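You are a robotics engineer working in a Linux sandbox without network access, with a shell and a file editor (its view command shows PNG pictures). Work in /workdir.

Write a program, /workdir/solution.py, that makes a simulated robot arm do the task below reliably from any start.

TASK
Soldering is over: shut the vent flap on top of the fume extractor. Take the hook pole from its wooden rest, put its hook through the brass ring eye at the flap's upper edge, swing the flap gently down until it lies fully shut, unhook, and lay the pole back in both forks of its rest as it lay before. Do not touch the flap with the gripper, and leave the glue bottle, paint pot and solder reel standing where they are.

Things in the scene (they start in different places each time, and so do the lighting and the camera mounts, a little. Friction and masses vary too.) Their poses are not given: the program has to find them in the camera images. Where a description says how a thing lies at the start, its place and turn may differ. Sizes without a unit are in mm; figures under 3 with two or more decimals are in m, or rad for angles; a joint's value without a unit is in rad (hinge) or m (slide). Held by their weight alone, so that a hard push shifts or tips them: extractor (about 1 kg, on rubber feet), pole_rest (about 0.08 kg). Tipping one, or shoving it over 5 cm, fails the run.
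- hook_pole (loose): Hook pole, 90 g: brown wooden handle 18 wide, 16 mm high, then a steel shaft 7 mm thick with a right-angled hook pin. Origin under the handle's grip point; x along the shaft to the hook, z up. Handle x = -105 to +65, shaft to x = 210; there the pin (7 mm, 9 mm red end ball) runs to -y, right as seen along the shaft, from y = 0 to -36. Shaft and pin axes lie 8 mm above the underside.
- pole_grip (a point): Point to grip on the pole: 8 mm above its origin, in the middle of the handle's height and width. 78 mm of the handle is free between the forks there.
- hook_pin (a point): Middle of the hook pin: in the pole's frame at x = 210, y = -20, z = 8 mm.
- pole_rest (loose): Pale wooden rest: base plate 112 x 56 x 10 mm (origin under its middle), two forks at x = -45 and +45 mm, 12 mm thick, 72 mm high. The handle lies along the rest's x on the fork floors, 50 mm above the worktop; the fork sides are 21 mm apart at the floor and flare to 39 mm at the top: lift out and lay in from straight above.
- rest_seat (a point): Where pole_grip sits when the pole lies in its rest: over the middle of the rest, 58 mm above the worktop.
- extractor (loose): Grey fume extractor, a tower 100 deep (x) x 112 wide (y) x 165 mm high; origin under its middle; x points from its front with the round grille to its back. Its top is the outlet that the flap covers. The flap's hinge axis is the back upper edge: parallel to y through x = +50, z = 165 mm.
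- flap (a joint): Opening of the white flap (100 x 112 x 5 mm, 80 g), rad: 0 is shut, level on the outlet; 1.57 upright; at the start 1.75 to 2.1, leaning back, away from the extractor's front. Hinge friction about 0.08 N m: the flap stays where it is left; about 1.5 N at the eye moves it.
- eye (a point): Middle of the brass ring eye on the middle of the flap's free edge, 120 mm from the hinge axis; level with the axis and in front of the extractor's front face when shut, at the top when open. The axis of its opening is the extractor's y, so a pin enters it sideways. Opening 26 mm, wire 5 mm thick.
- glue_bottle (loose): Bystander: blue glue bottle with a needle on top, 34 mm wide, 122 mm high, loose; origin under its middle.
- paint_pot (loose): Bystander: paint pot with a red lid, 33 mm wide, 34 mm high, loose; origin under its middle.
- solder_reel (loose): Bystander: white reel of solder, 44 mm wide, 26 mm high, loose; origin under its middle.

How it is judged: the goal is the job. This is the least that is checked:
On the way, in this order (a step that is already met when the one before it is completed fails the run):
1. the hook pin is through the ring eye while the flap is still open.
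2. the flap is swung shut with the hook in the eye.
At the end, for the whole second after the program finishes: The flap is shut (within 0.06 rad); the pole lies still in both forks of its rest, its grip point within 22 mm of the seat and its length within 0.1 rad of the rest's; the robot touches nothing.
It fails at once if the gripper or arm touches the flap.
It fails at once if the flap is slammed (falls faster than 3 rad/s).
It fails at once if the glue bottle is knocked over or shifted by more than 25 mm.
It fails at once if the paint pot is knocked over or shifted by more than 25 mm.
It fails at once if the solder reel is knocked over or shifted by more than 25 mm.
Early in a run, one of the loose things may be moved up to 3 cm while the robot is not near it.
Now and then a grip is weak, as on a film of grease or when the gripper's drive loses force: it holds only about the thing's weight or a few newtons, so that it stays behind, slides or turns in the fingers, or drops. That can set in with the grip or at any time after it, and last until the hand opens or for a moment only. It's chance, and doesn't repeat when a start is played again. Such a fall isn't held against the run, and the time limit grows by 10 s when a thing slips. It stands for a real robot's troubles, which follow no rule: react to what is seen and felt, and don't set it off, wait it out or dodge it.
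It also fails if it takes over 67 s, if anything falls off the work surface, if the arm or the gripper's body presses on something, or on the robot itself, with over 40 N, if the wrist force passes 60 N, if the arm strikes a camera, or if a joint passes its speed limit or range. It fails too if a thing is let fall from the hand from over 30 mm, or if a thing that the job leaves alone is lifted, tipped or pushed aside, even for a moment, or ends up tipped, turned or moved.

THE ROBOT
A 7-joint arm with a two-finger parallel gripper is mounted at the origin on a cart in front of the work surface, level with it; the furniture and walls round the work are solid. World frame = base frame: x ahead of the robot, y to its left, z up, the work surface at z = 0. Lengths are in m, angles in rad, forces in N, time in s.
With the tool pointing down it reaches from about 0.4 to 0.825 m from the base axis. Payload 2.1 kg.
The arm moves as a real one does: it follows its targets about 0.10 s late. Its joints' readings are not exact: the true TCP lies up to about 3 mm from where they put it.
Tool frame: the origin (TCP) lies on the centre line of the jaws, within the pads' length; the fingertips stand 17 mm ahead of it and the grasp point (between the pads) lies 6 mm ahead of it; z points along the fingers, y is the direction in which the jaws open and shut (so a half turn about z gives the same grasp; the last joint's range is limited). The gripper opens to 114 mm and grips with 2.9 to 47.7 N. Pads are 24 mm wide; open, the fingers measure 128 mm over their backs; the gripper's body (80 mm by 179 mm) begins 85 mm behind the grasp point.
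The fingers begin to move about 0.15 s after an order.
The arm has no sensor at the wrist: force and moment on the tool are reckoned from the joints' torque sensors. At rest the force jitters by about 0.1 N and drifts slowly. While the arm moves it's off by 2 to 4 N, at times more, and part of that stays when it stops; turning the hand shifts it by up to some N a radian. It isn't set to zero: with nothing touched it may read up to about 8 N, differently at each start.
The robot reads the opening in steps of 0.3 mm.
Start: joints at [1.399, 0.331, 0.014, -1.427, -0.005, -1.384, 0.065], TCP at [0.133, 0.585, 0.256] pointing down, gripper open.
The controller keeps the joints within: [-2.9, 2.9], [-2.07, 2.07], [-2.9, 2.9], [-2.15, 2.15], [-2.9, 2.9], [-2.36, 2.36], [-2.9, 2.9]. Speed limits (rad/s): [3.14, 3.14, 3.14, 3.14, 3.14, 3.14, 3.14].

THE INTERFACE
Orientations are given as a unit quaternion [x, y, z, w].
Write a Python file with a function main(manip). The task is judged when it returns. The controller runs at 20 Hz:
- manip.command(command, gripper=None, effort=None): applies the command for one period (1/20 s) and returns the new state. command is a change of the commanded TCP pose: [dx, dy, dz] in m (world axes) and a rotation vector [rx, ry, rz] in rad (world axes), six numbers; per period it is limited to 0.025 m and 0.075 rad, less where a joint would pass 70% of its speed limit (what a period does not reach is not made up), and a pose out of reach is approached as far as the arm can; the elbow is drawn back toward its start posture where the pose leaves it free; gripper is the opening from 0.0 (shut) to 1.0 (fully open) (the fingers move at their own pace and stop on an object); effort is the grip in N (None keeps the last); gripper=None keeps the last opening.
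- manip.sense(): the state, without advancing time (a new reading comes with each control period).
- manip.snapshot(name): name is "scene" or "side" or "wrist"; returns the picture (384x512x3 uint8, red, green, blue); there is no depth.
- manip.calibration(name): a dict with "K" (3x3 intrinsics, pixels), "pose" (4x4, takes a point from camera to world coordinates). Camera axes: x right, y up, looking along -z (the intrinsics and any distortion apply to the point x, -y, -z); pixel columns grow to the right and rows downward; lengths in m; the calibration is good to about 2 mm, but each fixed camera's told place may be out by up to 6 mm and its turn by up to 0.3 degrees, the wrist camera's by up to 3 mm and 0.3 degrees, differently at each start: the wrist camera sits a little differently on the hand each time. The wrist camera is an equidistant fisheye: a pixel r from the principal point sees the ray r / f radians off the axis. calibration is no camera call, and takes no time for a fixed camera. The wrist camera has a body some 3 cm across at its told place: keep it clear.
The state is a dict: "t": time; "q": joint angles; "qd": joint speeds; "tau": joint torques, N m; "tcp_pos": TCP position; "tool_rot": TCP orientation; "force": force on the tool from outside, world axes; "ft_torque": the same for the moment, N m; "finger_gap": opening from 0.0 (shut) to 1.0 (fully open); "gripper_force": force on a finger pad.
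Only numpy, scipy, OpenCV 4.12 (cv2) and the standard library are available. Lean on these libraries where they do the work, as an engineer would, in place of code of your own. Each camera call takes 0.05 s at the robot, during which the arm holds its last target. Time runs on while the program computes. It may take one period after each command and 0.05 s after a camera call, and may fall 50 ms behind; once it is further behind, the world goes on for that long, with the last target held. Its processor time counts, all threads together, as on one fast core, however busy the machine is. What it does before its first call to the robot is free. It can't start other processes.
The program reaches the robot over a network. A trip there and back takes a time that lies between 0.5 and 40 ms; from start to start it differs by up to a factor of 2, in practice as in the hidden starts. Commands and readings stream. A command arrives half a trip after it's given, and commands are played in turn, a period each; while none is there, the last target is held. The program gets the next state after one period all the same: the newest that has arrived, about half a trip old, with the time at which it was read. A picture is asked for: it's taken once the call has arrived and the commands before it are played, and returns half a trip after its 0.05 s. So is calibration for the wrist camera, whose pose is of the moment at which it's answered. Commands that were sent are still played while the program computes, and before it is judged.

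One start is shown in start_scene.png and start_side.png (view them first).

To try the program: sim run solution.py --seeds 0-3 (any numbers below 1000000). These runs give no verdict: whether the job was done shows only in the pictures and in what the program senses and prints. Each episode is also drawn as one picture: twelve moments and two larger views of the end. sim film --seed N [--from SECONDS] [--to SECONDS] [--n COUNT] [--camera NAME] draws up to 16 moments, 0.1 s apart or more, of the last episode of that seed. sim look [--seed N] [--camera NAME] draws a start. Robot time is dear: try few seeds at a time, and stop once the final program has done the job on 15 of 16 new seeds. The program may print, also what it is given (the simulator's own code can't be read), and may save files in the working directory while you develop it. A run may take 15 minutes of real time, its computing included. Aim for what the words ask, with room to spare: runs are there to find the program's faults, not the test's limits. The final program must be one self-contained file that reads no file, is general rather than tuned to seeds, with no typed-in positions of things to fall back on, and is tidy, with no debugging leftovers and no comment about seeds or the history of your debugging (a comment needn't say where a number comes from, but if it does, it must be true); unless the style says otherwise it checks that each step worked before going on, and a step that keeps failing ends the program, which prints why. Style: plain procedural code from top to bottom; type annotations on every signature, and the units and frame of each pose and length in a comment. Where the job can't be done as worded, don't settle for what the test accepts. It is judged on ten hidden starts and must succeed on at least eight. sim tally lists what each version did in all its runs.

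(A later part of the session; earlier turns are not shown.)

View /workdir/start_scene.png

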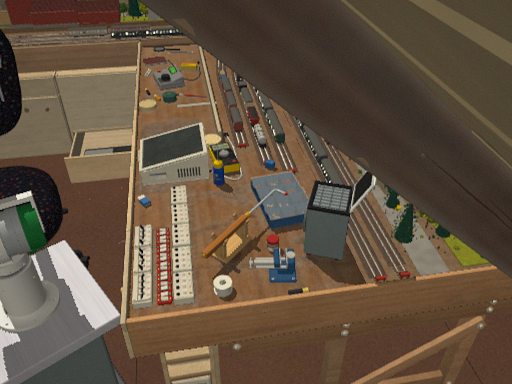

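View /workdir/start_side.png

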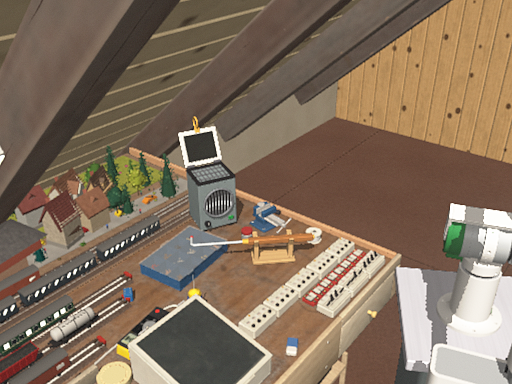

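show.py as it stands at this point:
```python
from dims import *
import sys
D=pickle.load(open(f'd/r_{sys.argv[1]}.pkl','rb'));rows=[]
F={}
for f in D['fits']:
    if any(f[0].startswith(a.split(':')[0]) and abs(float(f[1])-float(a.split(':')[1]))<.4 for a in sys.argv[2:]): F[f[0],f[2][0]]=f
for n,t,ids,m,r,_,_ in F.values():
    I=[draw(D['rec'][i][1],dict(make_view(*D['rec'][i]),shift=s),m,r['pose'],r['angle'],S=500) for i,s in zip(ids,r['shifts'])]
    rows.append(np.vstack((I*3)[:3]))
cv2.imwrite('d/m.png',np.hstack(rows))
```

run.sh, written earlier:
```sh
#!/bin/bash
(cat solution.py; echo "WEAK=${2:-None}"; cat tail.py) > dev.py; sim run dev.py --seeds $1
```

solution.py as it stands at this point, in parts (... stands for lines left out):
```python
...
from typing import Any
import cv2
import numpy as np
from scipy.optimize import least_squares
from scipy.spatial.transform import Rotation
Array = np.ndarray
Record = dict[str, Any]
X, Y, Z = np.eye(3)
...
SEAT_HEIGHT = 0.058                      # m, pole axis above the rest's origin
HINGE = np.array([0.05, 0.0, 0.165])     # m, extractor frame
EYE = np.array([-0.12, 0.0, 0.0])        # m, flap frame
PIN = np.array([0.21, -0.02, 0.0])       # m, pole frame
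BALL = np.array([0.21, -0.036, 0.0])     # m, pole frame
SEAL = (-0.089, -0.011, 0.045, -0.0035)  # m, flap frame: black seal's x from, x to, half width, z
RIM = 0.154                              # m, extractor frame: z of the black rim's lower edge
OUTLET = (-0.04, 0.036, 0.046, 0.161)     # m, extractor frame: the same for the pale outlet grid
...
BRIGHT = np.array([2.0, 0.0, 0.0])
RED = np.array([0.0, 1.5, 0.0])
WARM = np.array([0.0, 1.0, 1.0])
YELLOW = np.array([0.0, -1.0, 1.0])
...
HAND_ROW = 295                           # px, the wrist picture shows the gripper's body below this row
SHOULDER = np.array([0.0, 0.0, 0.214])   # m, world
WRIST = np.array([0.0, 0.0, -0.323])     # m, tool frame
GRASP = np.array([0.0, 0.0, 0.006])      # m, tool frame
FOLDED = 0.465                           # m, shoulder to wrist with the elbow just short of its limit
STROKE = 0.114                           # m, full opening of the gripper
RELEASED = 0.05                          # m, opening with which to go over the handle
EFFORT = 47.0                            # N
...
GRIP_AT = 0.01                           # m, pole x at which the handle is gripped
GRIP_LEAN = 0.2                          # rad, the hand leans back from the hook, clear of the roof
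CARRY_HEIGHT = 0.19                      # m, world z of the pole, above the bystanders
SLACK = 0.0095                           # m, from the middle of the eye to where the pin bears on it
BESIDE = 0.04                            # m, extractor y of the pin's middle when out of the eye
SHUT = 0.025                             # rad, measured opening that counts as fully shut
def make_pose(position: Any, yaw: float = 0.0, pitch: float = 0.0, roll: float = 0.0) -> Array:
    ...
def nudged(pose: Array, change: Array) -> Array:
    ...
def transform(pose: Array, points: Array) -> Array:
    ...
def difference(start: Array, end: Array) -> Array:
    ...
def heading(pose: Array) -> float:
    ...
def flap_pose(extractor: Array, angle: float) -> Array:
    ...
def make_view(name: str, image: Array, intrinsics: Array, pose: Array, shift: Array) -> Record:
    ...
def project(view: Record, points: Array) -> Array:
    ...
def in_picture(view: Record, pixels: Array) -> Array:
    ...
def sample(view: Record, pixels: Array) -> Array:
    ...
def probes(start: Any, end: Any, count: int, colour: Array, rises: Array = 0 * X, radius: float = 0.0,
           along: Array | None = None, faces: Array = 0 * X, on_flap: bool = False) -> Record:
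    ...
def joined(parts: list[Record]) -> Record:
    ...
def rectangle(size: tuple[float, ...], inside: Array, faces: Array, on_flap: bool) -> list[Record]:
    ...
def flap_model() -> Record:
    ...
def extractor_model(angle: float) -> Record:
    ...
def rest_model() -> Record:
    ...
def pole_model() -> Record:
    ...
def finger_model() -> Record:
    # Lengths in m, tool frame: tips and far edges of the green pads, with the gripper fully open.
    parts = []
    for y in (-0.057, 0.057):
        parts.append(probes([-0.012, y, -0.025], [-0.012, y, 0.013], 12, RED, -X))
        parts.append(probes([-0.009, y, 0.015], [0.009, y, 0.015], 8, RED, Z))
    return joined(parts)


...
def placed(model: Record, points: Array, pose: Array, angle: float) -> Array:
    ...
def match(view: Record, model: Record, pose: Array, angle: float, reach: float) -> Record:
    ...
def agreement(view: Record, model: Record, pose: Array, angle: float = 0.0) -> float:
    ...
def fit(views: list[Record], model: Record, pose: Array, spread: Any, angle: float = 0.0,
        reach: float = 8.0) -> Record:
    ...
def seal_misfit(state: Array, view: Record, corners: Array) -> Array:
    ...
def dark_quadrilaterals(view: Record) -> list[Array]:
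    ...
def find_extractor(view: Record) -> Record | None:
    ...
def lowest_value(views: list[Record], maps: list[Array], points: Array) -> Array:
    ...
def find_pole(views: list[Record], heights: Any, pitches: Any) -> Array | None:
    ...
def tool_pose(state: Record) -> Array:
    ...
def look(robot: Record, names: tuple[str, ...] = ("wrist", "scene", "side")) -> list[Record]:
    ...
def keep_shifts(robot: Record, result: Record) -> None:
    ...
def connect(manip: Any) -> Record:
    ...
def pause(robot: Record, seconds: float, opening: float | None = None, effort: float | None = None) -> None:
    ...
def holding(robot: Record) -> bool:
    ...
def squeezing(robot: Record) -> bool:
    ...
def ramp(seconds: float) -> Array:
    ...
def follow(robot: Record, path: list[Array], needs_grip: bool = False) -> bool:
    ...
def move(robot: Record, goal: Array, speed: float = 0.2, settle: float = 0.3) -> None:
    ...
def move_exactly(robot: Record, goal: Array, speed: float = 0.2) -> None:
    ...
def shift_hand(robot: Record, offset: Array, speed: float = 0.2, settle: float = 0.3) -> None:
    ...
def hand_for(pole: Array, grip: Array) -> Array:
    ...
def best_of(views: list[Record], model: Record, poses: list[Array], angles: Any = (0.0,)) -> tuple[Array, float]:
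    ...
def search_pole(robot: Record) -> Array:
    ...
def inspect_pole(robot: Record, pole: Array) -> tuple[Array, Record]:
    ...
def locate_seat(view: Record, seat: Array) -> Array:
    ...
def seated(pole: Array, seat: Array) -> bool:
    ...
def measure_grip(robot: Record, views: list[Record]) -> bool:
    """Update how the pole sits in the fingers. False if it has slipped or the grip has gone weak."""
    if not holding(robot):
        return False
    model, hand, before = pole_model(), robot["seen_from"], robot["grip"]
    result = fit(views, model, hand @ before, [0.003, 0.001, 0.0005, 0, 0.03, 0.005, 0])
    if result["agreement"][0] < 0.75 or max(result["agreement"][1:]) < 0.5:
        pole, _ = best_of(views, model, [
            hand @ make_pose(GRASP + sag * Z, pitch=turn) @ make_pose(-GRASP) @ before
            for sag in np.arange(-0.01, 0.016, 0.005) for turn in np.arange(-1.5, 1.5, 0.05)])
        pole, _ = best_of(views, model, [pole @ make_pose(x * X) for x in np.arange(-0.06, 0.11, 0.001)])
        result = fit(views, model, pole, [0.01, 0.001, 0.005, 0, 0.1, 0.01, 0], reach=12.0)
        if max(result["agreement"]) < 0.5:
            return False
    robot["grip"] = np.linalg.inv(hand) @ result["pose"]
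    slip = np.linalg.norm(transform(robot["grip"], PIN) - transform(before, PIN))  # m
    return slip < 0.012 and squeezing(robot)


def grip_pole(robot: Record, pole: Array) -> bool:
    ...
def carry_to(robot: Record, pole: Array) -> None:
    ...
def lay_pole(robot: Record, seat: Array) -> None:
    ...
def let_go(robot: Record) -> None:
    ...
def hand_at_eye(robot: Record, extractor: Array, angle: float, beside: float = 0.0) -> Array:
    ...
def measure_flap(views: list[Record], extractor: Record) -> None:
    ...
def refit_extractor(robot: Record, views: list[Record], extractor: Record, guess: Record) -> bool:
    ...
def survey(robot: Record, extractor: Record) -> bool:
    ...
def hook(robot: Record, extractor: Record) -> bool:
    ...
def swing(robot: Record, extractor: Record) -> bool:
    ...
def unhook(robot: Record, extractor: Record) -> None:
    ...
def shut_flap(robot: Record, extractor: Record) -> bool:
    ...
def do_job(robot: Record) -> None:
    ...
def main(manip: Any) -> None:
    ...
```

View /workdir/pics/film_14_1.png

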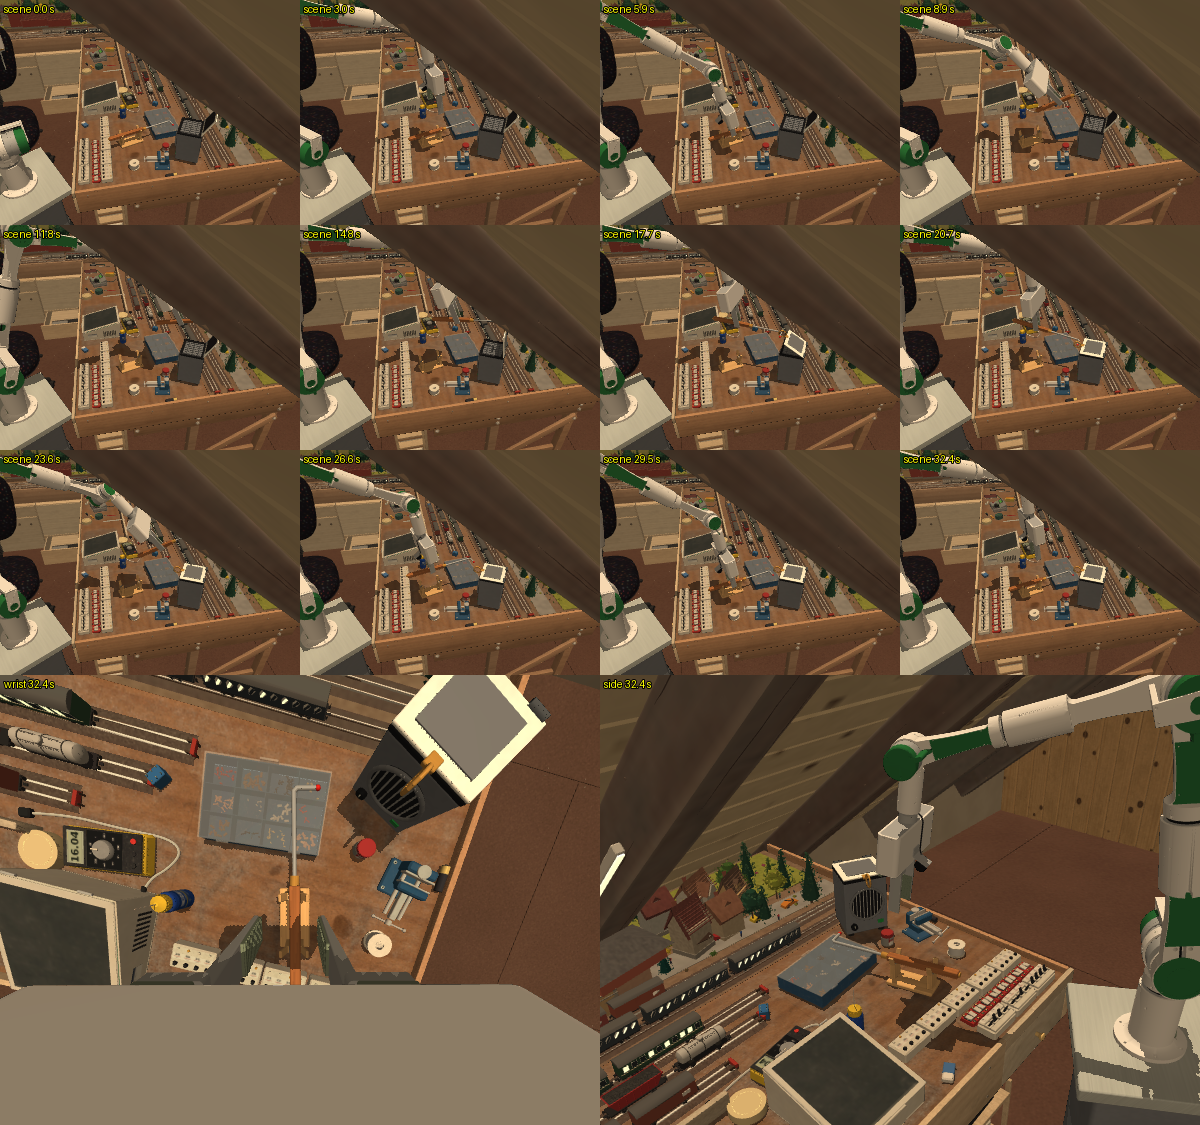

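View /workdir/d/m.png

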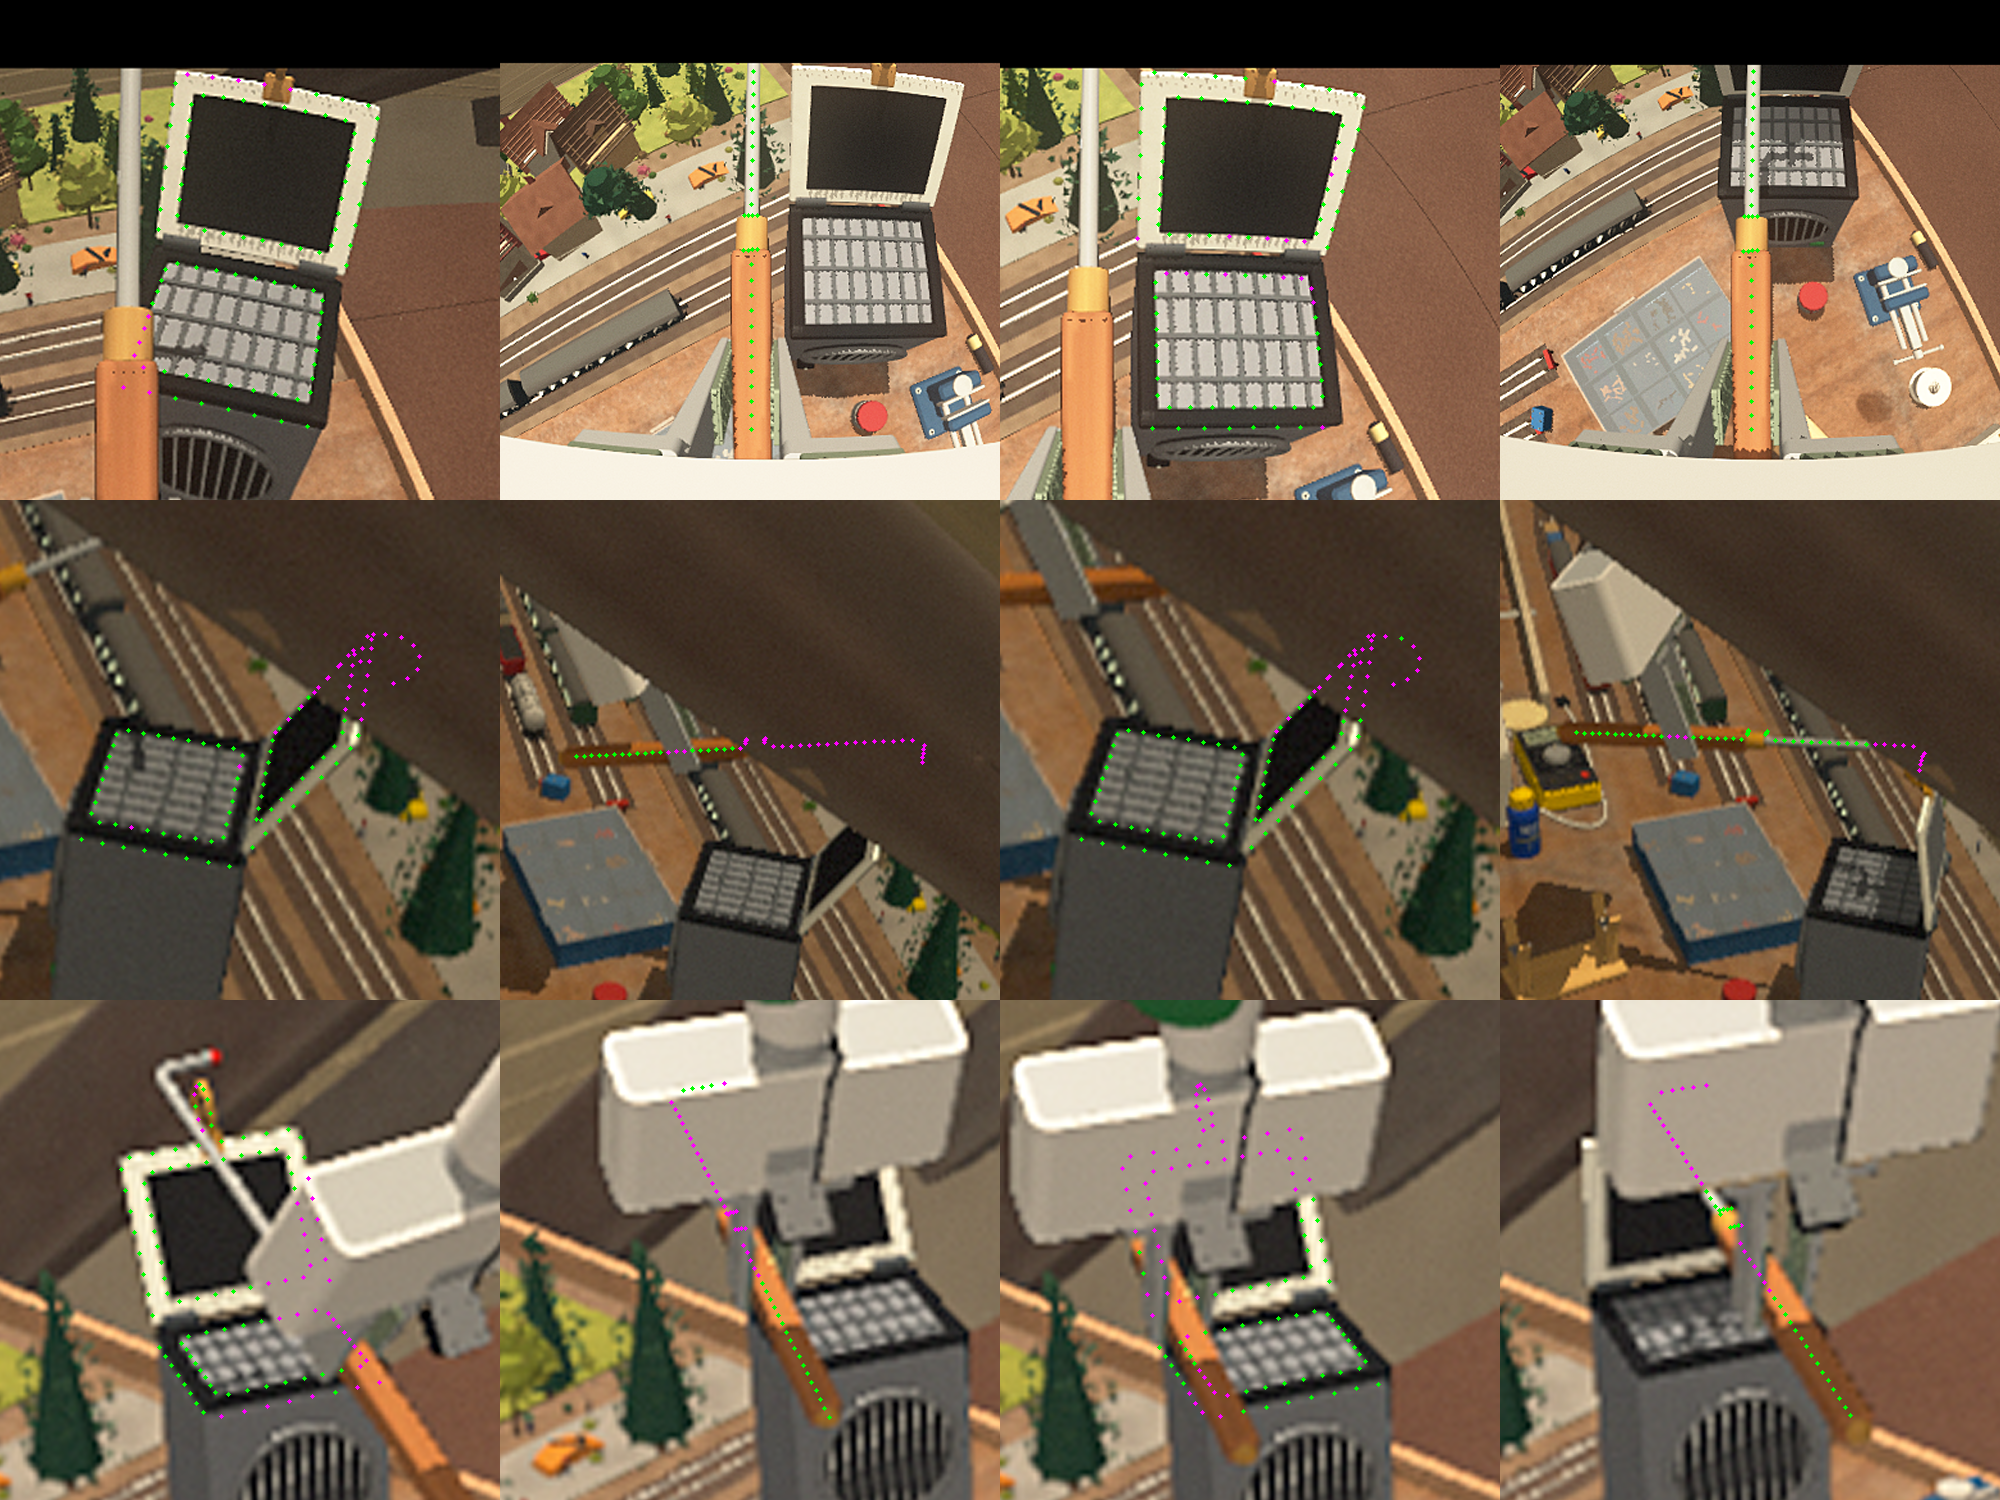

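```bash
cd /workdir; python3 - <<'E'
s=open('solution.py').read()
s=s.replace("for y in (-0.057, 0.057):","for y in (-0.056, 0.058):")
s=s.replace('''max(result["agreement"][1:]) < 0.5:''','''max(result["agreement"][1:]) < 0.2:''')
s=s.replace('''    robot["grip"] = np.linalg.inv(hand) @ result["pose"]
    slip = np.linalg.norm(transform(robot["grip"], PIN) - transform(before, PIN))  # m
''','''    seen = np.linalg.inv(hand) @ result["pose"]                             # m, pole in the tool frame
    slip = np.linalg.norm(transform(seen, PIN) - transform(before, PIN))  # m
    hook_in_sight = max(result["agreement"][1:]) > 0.8
    if hook_in_sight or slip > 0.005:
        robot["grip"] = seen
''')
open('solution.py','w').write(s)
E
./run.sh 0; ./run.sh 2-4
```

```text
seed 0: ran (37.48 s, 0.51 s of it while the program computed)
  peaks (forces smoothed over 0.04 s; joint_speed as a share of its limit): {'wrist_N': 1.9, 'joint_speed': 0.55}
  printed:
      0.2 search_pole [ 0.4869 -0.1023  0.057   0.0224  0.      0.    ]
      3.9 inspect_pole [ 0.4889 -0.1063  0.0567  0.0365  0.      0.    ] [0.95 0.93 0.95]
      5.9 grip_pole True    pin [197.4  18.8  45.2] o [-8.5 -0.8  3.6] [ 0.12  0.29 -0.33 -2.01  0.22 -0.67 -0.38]
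      6.9 measure_grip True pin [198.2  19.8  43.1] o [-8.1  0.2  3.7] [1.   0.78 0.86] 47.0
     10.1 measure_grip True pin [198.2  19.8  43.1] o [-8.1  0.2  3.7] [1.   0.51 0.61] 47.0
     10.1 refit_extractor True [ 0.6804 -0.3236 -0.0021 -1.1655  0.1044 -0.1303] 2.063 eye [ 0.7656 -0.4329  0.2537] [0.93 0.61 0.54]
     12.0 measure_grip True pin [198.2  19.8  43.1] o [-8.1  0.2  3.7] [1.   0.26 0.4 ] 47.0
     12.0 refit_extractor True [ 0.6784 -0.3156 -0.0005 -1.1743  0.1314 -0.1242] 2.043 eye [ 0.7632 -0.4307  0.2533] [0.77 0.6  0.67]
     15.5 measure_flap 2.053 [0.82 0.56 0.54]
     15.5 measure_grip True pin [198.2  19.8  43.1] o [-8.1  0.2  3.7] [0.97 0.55 0.5 ] 47.0
    Hooking or swinging did not go as planned.
     16.8 measure_grip True pin [198.2  19.8  43.1] o [-8.1  0.2  3.7] [0.97 0.42 0.58] 47.0
     16.9 refit_extractor True [ 0.6794 -0.3197 -0.0015 -1.164   0.1237 -0.129 ] 2.036 eye [ 0.7655 -0.431   0.2536] [0.97 0.63 0.45]
     18.3 measure_grip True pin [197.2  20.1  48.5] o [-8.   0.3  3.8] [1.   0.29 0.39] 47.0
     18.3 refit_extractor True [ 0.6781 -0.3159  0.     -1.1689  0.1347 -0.1253] 2.03 eye [ 0.7637 -0.43    0.2542] [0.78 0.59 0.65]
     21.7 measure_flap 2.031 [0.81 0.55 0.57]
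     21.7 measure_grip True pin [197.2  20.1  48.5] o [-8.   0.3  3.8] [0.97 0.54 0.53] 47.0
    Hooking or swinging did not go as planned.
     23.0 measure_grip True pin [197.2  20.1  48.5] o [-8.   0.3  3.8] [0.97 0.41 0.59] 47.0
     23.0 refit_extractor True [ 0.6784 -0.3179 -0.0005 -1.1601  0.1354 -0.1299] 2.012 eye [ 0.7656 -0.4293  0.2545] [0.94 0.62 0.44]
     24.5 measure_grip True pin [197.2  20.1  48.5] o [-8.   0.3  3.8] [1.   0.27 0.34] 47.0
     24.5 refit_extractor True [ 0.678  -0.3167  0.0003 -1.168   0.1376 -0.129 ] 2.01 eye [ 0.7642 -0.4292  0.2552] [0.79 0.62 0.67]
     27.8 measure_flap 2.008 [0.75 0.55 0.56]
     27.8 measure_grip True pin [197.2  20.1  48.5] o [-8.   0.3  3.8] [0.97 0.54 0.51] 47.0
    Hooking or swinging did not go as planned.
     30.2 measure_grip True pin [197.2  20.1  48.5] o [-8.   0.3  3.8] [0.97 0.41 0.61] 47.0
     30.2 refit_extractor True [ 0.6794 -0.3203 -0.0015 -1.1508  0.1271 -0.1269] 2.0 eye [ 0.7656 -0.4282  0.2555] [1.   0.59 0.44]
     31.6 measure_grip True pin [197.2  20.1  48.5] o [-8.   0.3  3.8] [1.   0.28 0.34] 47.0
     31.6 refit_extractor True [ 0.6796 -0.3172  0.0002 -1.1565  0.1324 -0.1208] 2.001 eye [ 0.7642 -0.4275  0.2567] [0.78 0.55 0.67]
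     35.0 measure_flap 1.992 [0.8  0.52 0.62]
     35.0 measure_grip True pin [197.2  20.1  48.5] o [-8.   0.3  3.8] [0.9  0.54 0.52] 47.0
    Hooking or swinging did not go as planned.
    Stopped: the flap will not shut.
    roof 0.085 q4 -2.01 dF 5.0 file 319787
seed 0 drawn, picture: /workdir/pics/film_15_0.png
1 run
seed 2: ran (31.13 s, 0.28 s of it while the program computed)
  peaks (forces smoothed over 0.04 s; joint_speed as a share of its limit): {'wrist_N': 3.1, 'joint_speed': 0.55}
  printed:
      0.2 search_pole [ 0.5169 -0.0565  0.057  -0.1357  0.      0.    ]
      3.8 inspect_pole [ 0.5154 -0.069   0.0569 -0.1278  0.      0.    ] [0.95 0.94 0.87]
      5.8 grip_pole True    pin [197.3  19.3  44.8] o [-8.6 -0.7  3.3] [ 0.2   0.31 -0.29 -1.98  0.13 -0.67 -0.04]
      6.8 measure_grip True pin [197.8  20.5  42.5] o [-8.5  0.3  3.4] [0.97 0.8  0.89] 47.0
      9.7 measure_grip True pin [197.8  20.5  42.5] o [-8.5  0.3  3.4] [0.95 0.47 0.56] 47.0
      9.8 refit_extractor True [ 0.6677 -0.3222 -0.002  -1.1504 -0.0211 -0.0101] 1.974 eye [ 0.7075 -0.4044  0.2754] [0.99 0.68 0.5 ]
     11.0 measure_grip True pin [197.8  20.5  42.5] o [-8.5  0.3  3.4] [0.96 0.31 0.48] 47.0
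     11.0 refit_extractor True [ 0.6672 -0.3192 -0.0004 -1.1468 -0.0228 -0.0068] 1.981 eye [ 0.7066 -0.402   0.2767] [0.78 0.65 0.5 ]
     14.4 measure_flap 1.371 [0.93 0.59 0.53]
     14.4 measure_grip True pin [197.8  20.5  42.5] o [-8.5  0.3  3.4] [0.9  0.75 0.31] 47.0
     16.5 measure_flap 0.045 [0.2  0.41 0.36]
     16.6 measure_grip True pin [197.8  20.5  42.5] o [-8.5  0.3  3.4] [0.9  0.79 0.59] 47.0
     18.8 measure_flap 0.013 [0.   0.98 0.08]
     18.9 measure_grip True pin [198.3  21.3  40.3] o [-8.3  0.3  3.6] [0.83 0.85 0.64] 47.0
     21.9 measure_grip True pin [198.3  21.3  40.3] o [-8.3  0.3  3.6] [1.   0.49 0.59] 47.0
     21.9 refit_extractor True [ 0.6674 -0.3192  0.0026 -1.1483 -0.0222 -0.006 ] -0.014 eye [ 0.6381 -0.2516  0.1644] [0.82 0.95 0.63]
     23.7 measure_grip True pin [198.3  20.3  41. ] o [-8.3  0.1  3.6] [0.97 0.89 0.9 ] 47.0
     23.7 locate_seat True [-0.0021 -0.0008 -0.0041] [0.81]
     26.0 measure_grip True pin [198.5  20.   40.1] o [-8.4  0.2  3.7] [1.   0.79 0.88] 47.0
     29.8 inspect_pole [ 0.5162 -0.0688  0.0569 -0.1264  0.      0.    ] [0.95 0.92 0.93]
     29.8 locate_seat True [-0.0022 -0.0006  0.0007] [0.69]
    Done: the flap is shut and the pole lies in its rest.
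    roof 0.109 q4 -1.99 dF 5.2 file 342448
seed 3: ran (33.06 s, 0.21 s of it while the program computed)
  peaks (forces smoothed over 0.04 s; joint_speed as a share of its limit): {'wrist_N': 3.79, 'joint_speed': 0.64}
  printed:
      0.2 search_pole [ 0.4769 -0.1627  0.0575  0.136   0.      0.    ]
      4.1 inspect_pole [ 0.4785 -0.1552  0.0565  0.1476  0.      0.    ] [0.94 0.96 0.85]
      6.1 grip_pole True    pin [198.   19.2  44.3] o [-8.  -0.3  3. ] [-0.01  0.3  -0.32 -1.99  0.28 -0.71 -0.66]
      7.1 measure_grip True pin [199.   20.   42.3] o [-7.4  0.2  3.2] [0.96 0.71 0.83] 47.0
      9.7 measure_grip True pin [199.   20.   42.3] o [-7.4  0.2  3.2] [1.   0.56 0.71] 47.0
      9.8 refit_extractor True [ 0.6697 -0.3261 -0.0027 -0.9655 -0.0265 -0.0033] 1.811 eye [ 0.7109 -0.384   0.2809] [0.88 0.55 0.74]
     11.4 measure_grip True pin [199.   20.   42.3] o [-7.4  0.2  3.2] [1.   0.34 0.36] 47.0
     11.4 refit_extractor True [ 0.671  -0.326  -0.0014 -0.9656 -0.0395  0.0065] 1.82 eye [ 0.7084 -0.3833  0.2828] [0.89 0.57 0.6 ]
     14.5 measure_flap 1.413 [0.93 0.63 0.56]
     14.5 measure_grip True pin [199.   20.   42.3] o [-7.4  0.2  3.2] [0.87 0.78 0.5 ] 47.0
     16.7 measure_flap 0.531 [0.   1.   0.41]
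     16.7 measure_grip True pin [198.9  20.4  42.8] o [-7.3  0.2  3.3] [1.   0.82 0.57] 47.0
     19.0 measure_flap 0.028 [0.   0.98 0.37]
     19.0 measure_grip True pin [199.6  20.8  39.5] o [-7.3  0.3  3.4] [1.   0.88 0.62] 47.0
     22.4 measure_grip True pin [199.6  20.8  39.5] o [-7.3  0.3  3.4] [1.   0.51 0.68] 47.0
     22.4 refit_extractor True [ 0.6709 -0.3254  0.0012 -0.9644 -0.0385  0.006 ] 0.003 eye [ 0.6265 -0.2632  0.1637] [0.83 0.95 0.74]
     24.9 measure_grip True pin [199.1  20.7  42.2] o [-7.2  0.2  3.5] [0.95 0.87 0.92] 47.0
     24.9 locate_seat True [-0.0014 -0.0007  0.0021] [0.73]
     27.5 measure_grip True pin [199.1  20.7  42.2] o [-7.2  0.2  3.5] [0.93 0.69 0.75] 47.0
     31.7 inspect_pole [ 0.4767 -0.1574  0.0566  0.1422  0.      0.    ] [0.99 0.97 0.88]
     31.7 locate_seat True [-0.0017 -0.0001  0.0005] [0.74]
    Done: the flap is shut and the pole lies in its rest.
    roof 0.127 q4 -2.01 dF 4.5 file 319401
seed 4: ran (31.74 s, 0.21 s of it while the program computed)
  peaks (forces smoothed over 0.04 s; joint_speed as a share of its limit): {'wrist_N': 2.02, 'joint_speed': 0.33}
  printed:
      0.2 search_pole [ 0.4983 -0.0156  0.0573 -0.2657  0.      0.    ]
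      3.7 inspect_pole [ 0.5007 -0.0194  0.0563 -0.2559  0.      0.    ] [0.98 0.95 0.94]
      5.7 grip_pole True    pin [196.7  18.1  45.5] o [-9.2 -1.5  3.8] [ 0.36  0.29 -0.33 -2.02  0.05 -0.65  0.27]
      6.7 measure_grip True pin [196.9  20.4  44.2] o [-9.1 -0.1  3.9] [0.87 0.85 0.81] 47.0
      8.9 measure_grip True pin [196.8  20.2  44.2] o [-9.3 -0.1  3.9] [0.94 0.54 0.85] 47.0
      8.9 refit_extractor True [ 0.6741 -0.3233 -0.0029 -0.8233 -0.0164 -0.0065] 2.063 eye [ 0.7449 -0.3971  0.2695] [0.93 0.6  0.86]
     10.8 measure_grip True pin [196.8  20.2  44.2] o [-9.3 -0.1  3.9] [0.96 0.31 0.47] 47.0
     10.8 refit_extractor True [ 0.6744 -0.3207 -0.0012 -0.8227 -0.0227  0.0084] 2.071 eye [ 0.7417 -0.3966  0.2715] [0.79 0.56 0.54]
     14.3 measure_flap 1.44 [0.85 0.54 0.83]
     14.3 measure_grip True pin [196.8  20.2  44.2] o [-9.3 -0.1  3.9] [0.87 0.67 0.71] 47.0
     16.5 measure_flap 0.55 [0.   0.98 0.58]
     16.5 measure_grip True pin [197.   20.3  44.8] o [-9.  -0.1  4.1] [1.   0.86 0.73] 47.0
     18.7 measure_flap 0.013 [0.   0.82 0.58]
     18.8 measure_grip True pin [197.1  20.2  44.2] o [-9.1 -0.1  4.2] [0.97 0.93 0.75] 47.0
     22.2 measure_grip True pin [196.9  20.1  44.7] o [-9.1 -0.   4.3] [0.94 0.51 0.8 ] 47.0
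     22.2 refit_extractor True [ 0.6749 -0.3217  0.0001 -0.8225 -0.0216  0.0078] 0.002 eye [ 0.6239 -0.2687  0.1637] [0.83 0.82 0.67]
     24.4 measure_grip True pin [196.9  19.6  45.3] o [-9.1 -0.   4.3] [1.   0.9  0.81] 47.0
     24.4 locate_seat True [-0.0021 -0.001  -0.0058] [0.85]
     26.7 measure_grip True pin [196.9  20.4  45. ] o [-9.1 -0.   4.4] [0.88 0.86 0.8 ] 47.0
     30.4 inspect_pole [ 0.5004 -0.0201  0.0562 -0.2508  0.      0.    ] [0.93 0.94 0.91]
     30.4 locate_seat True [-0.0027 -0.      0.0086] [0.75]
    Done: the flap is shut and the pole lies in its rest.
    roof 0.145 q4 -2.05 dF 4.2 file 326386
seed 2 drawn, picture: /workdir/pics/film_18_2.png
seed 3 drawn, picture: /workdir/pics/film_18_3.png
seed 4 drawn, picture: /workdir/pics/film_18_4.png
3 run
```

```bash
cd /workdir; python3 show.py 319787 refit:10.1 refit:12 measure_grip:12 measure_grip:15.5; sim film --seed 0 --from 12 --to 15 --n 9 --camera side;sim film --seed 0 --from 12 --to 15 --n 9 --camera wrist
```

View /workdir/d/m.png

```text
picture: /workdir/pics/part_0_0.png
picture: /workdir/pics/part_1_0.png
```

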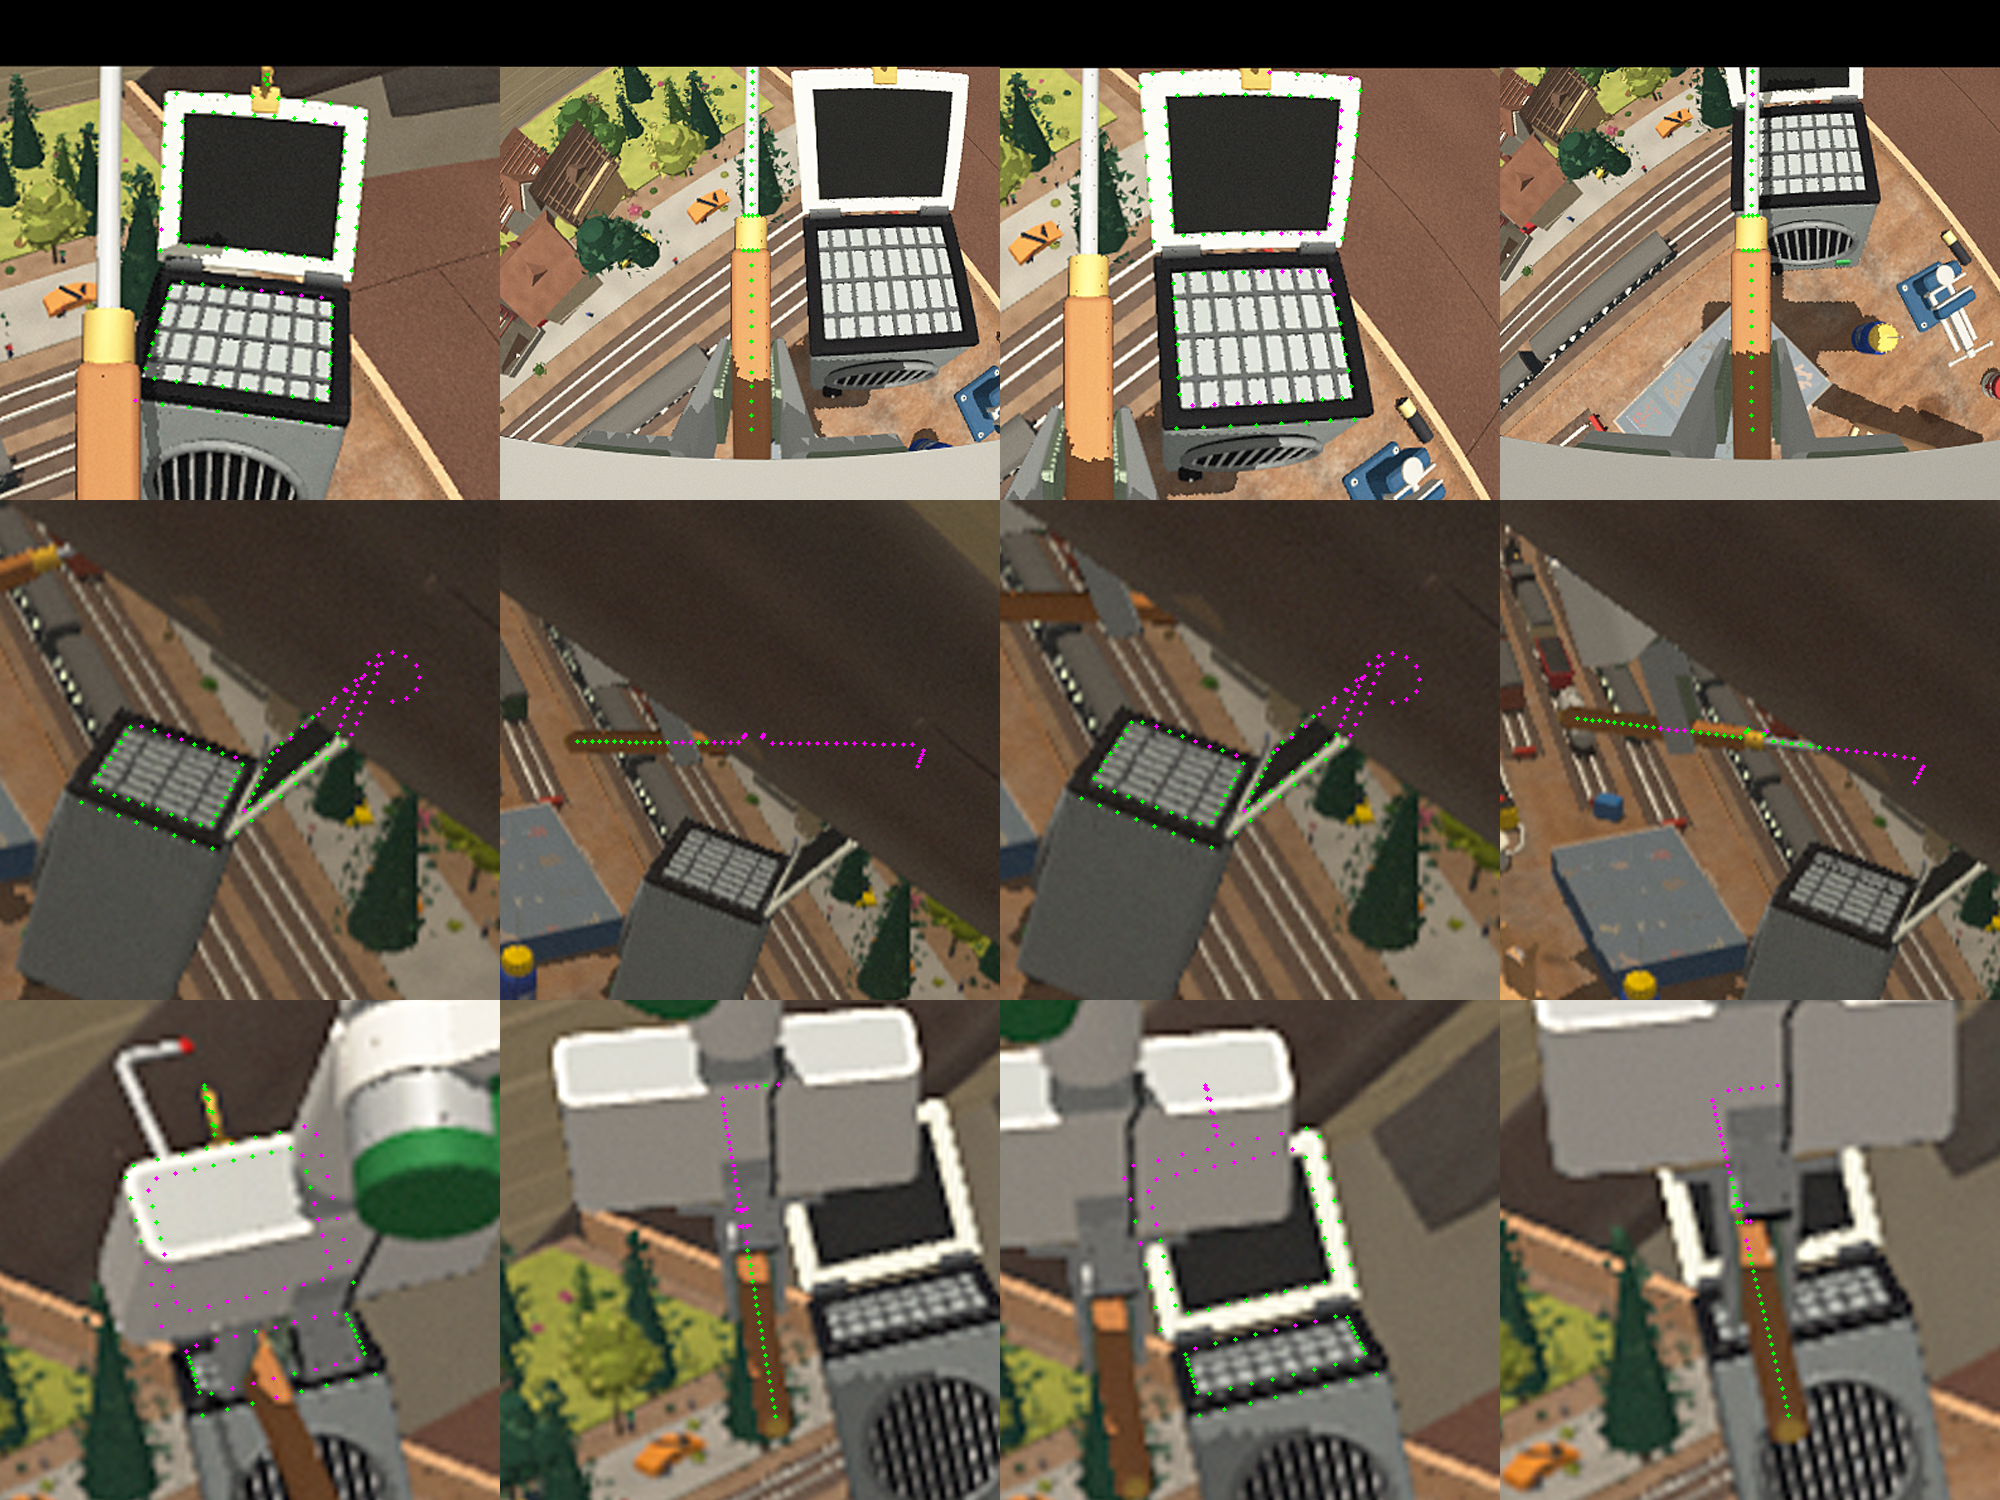

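View /workdir/pics/part_0_0.png

View /workdir/pics/part_1_0.png

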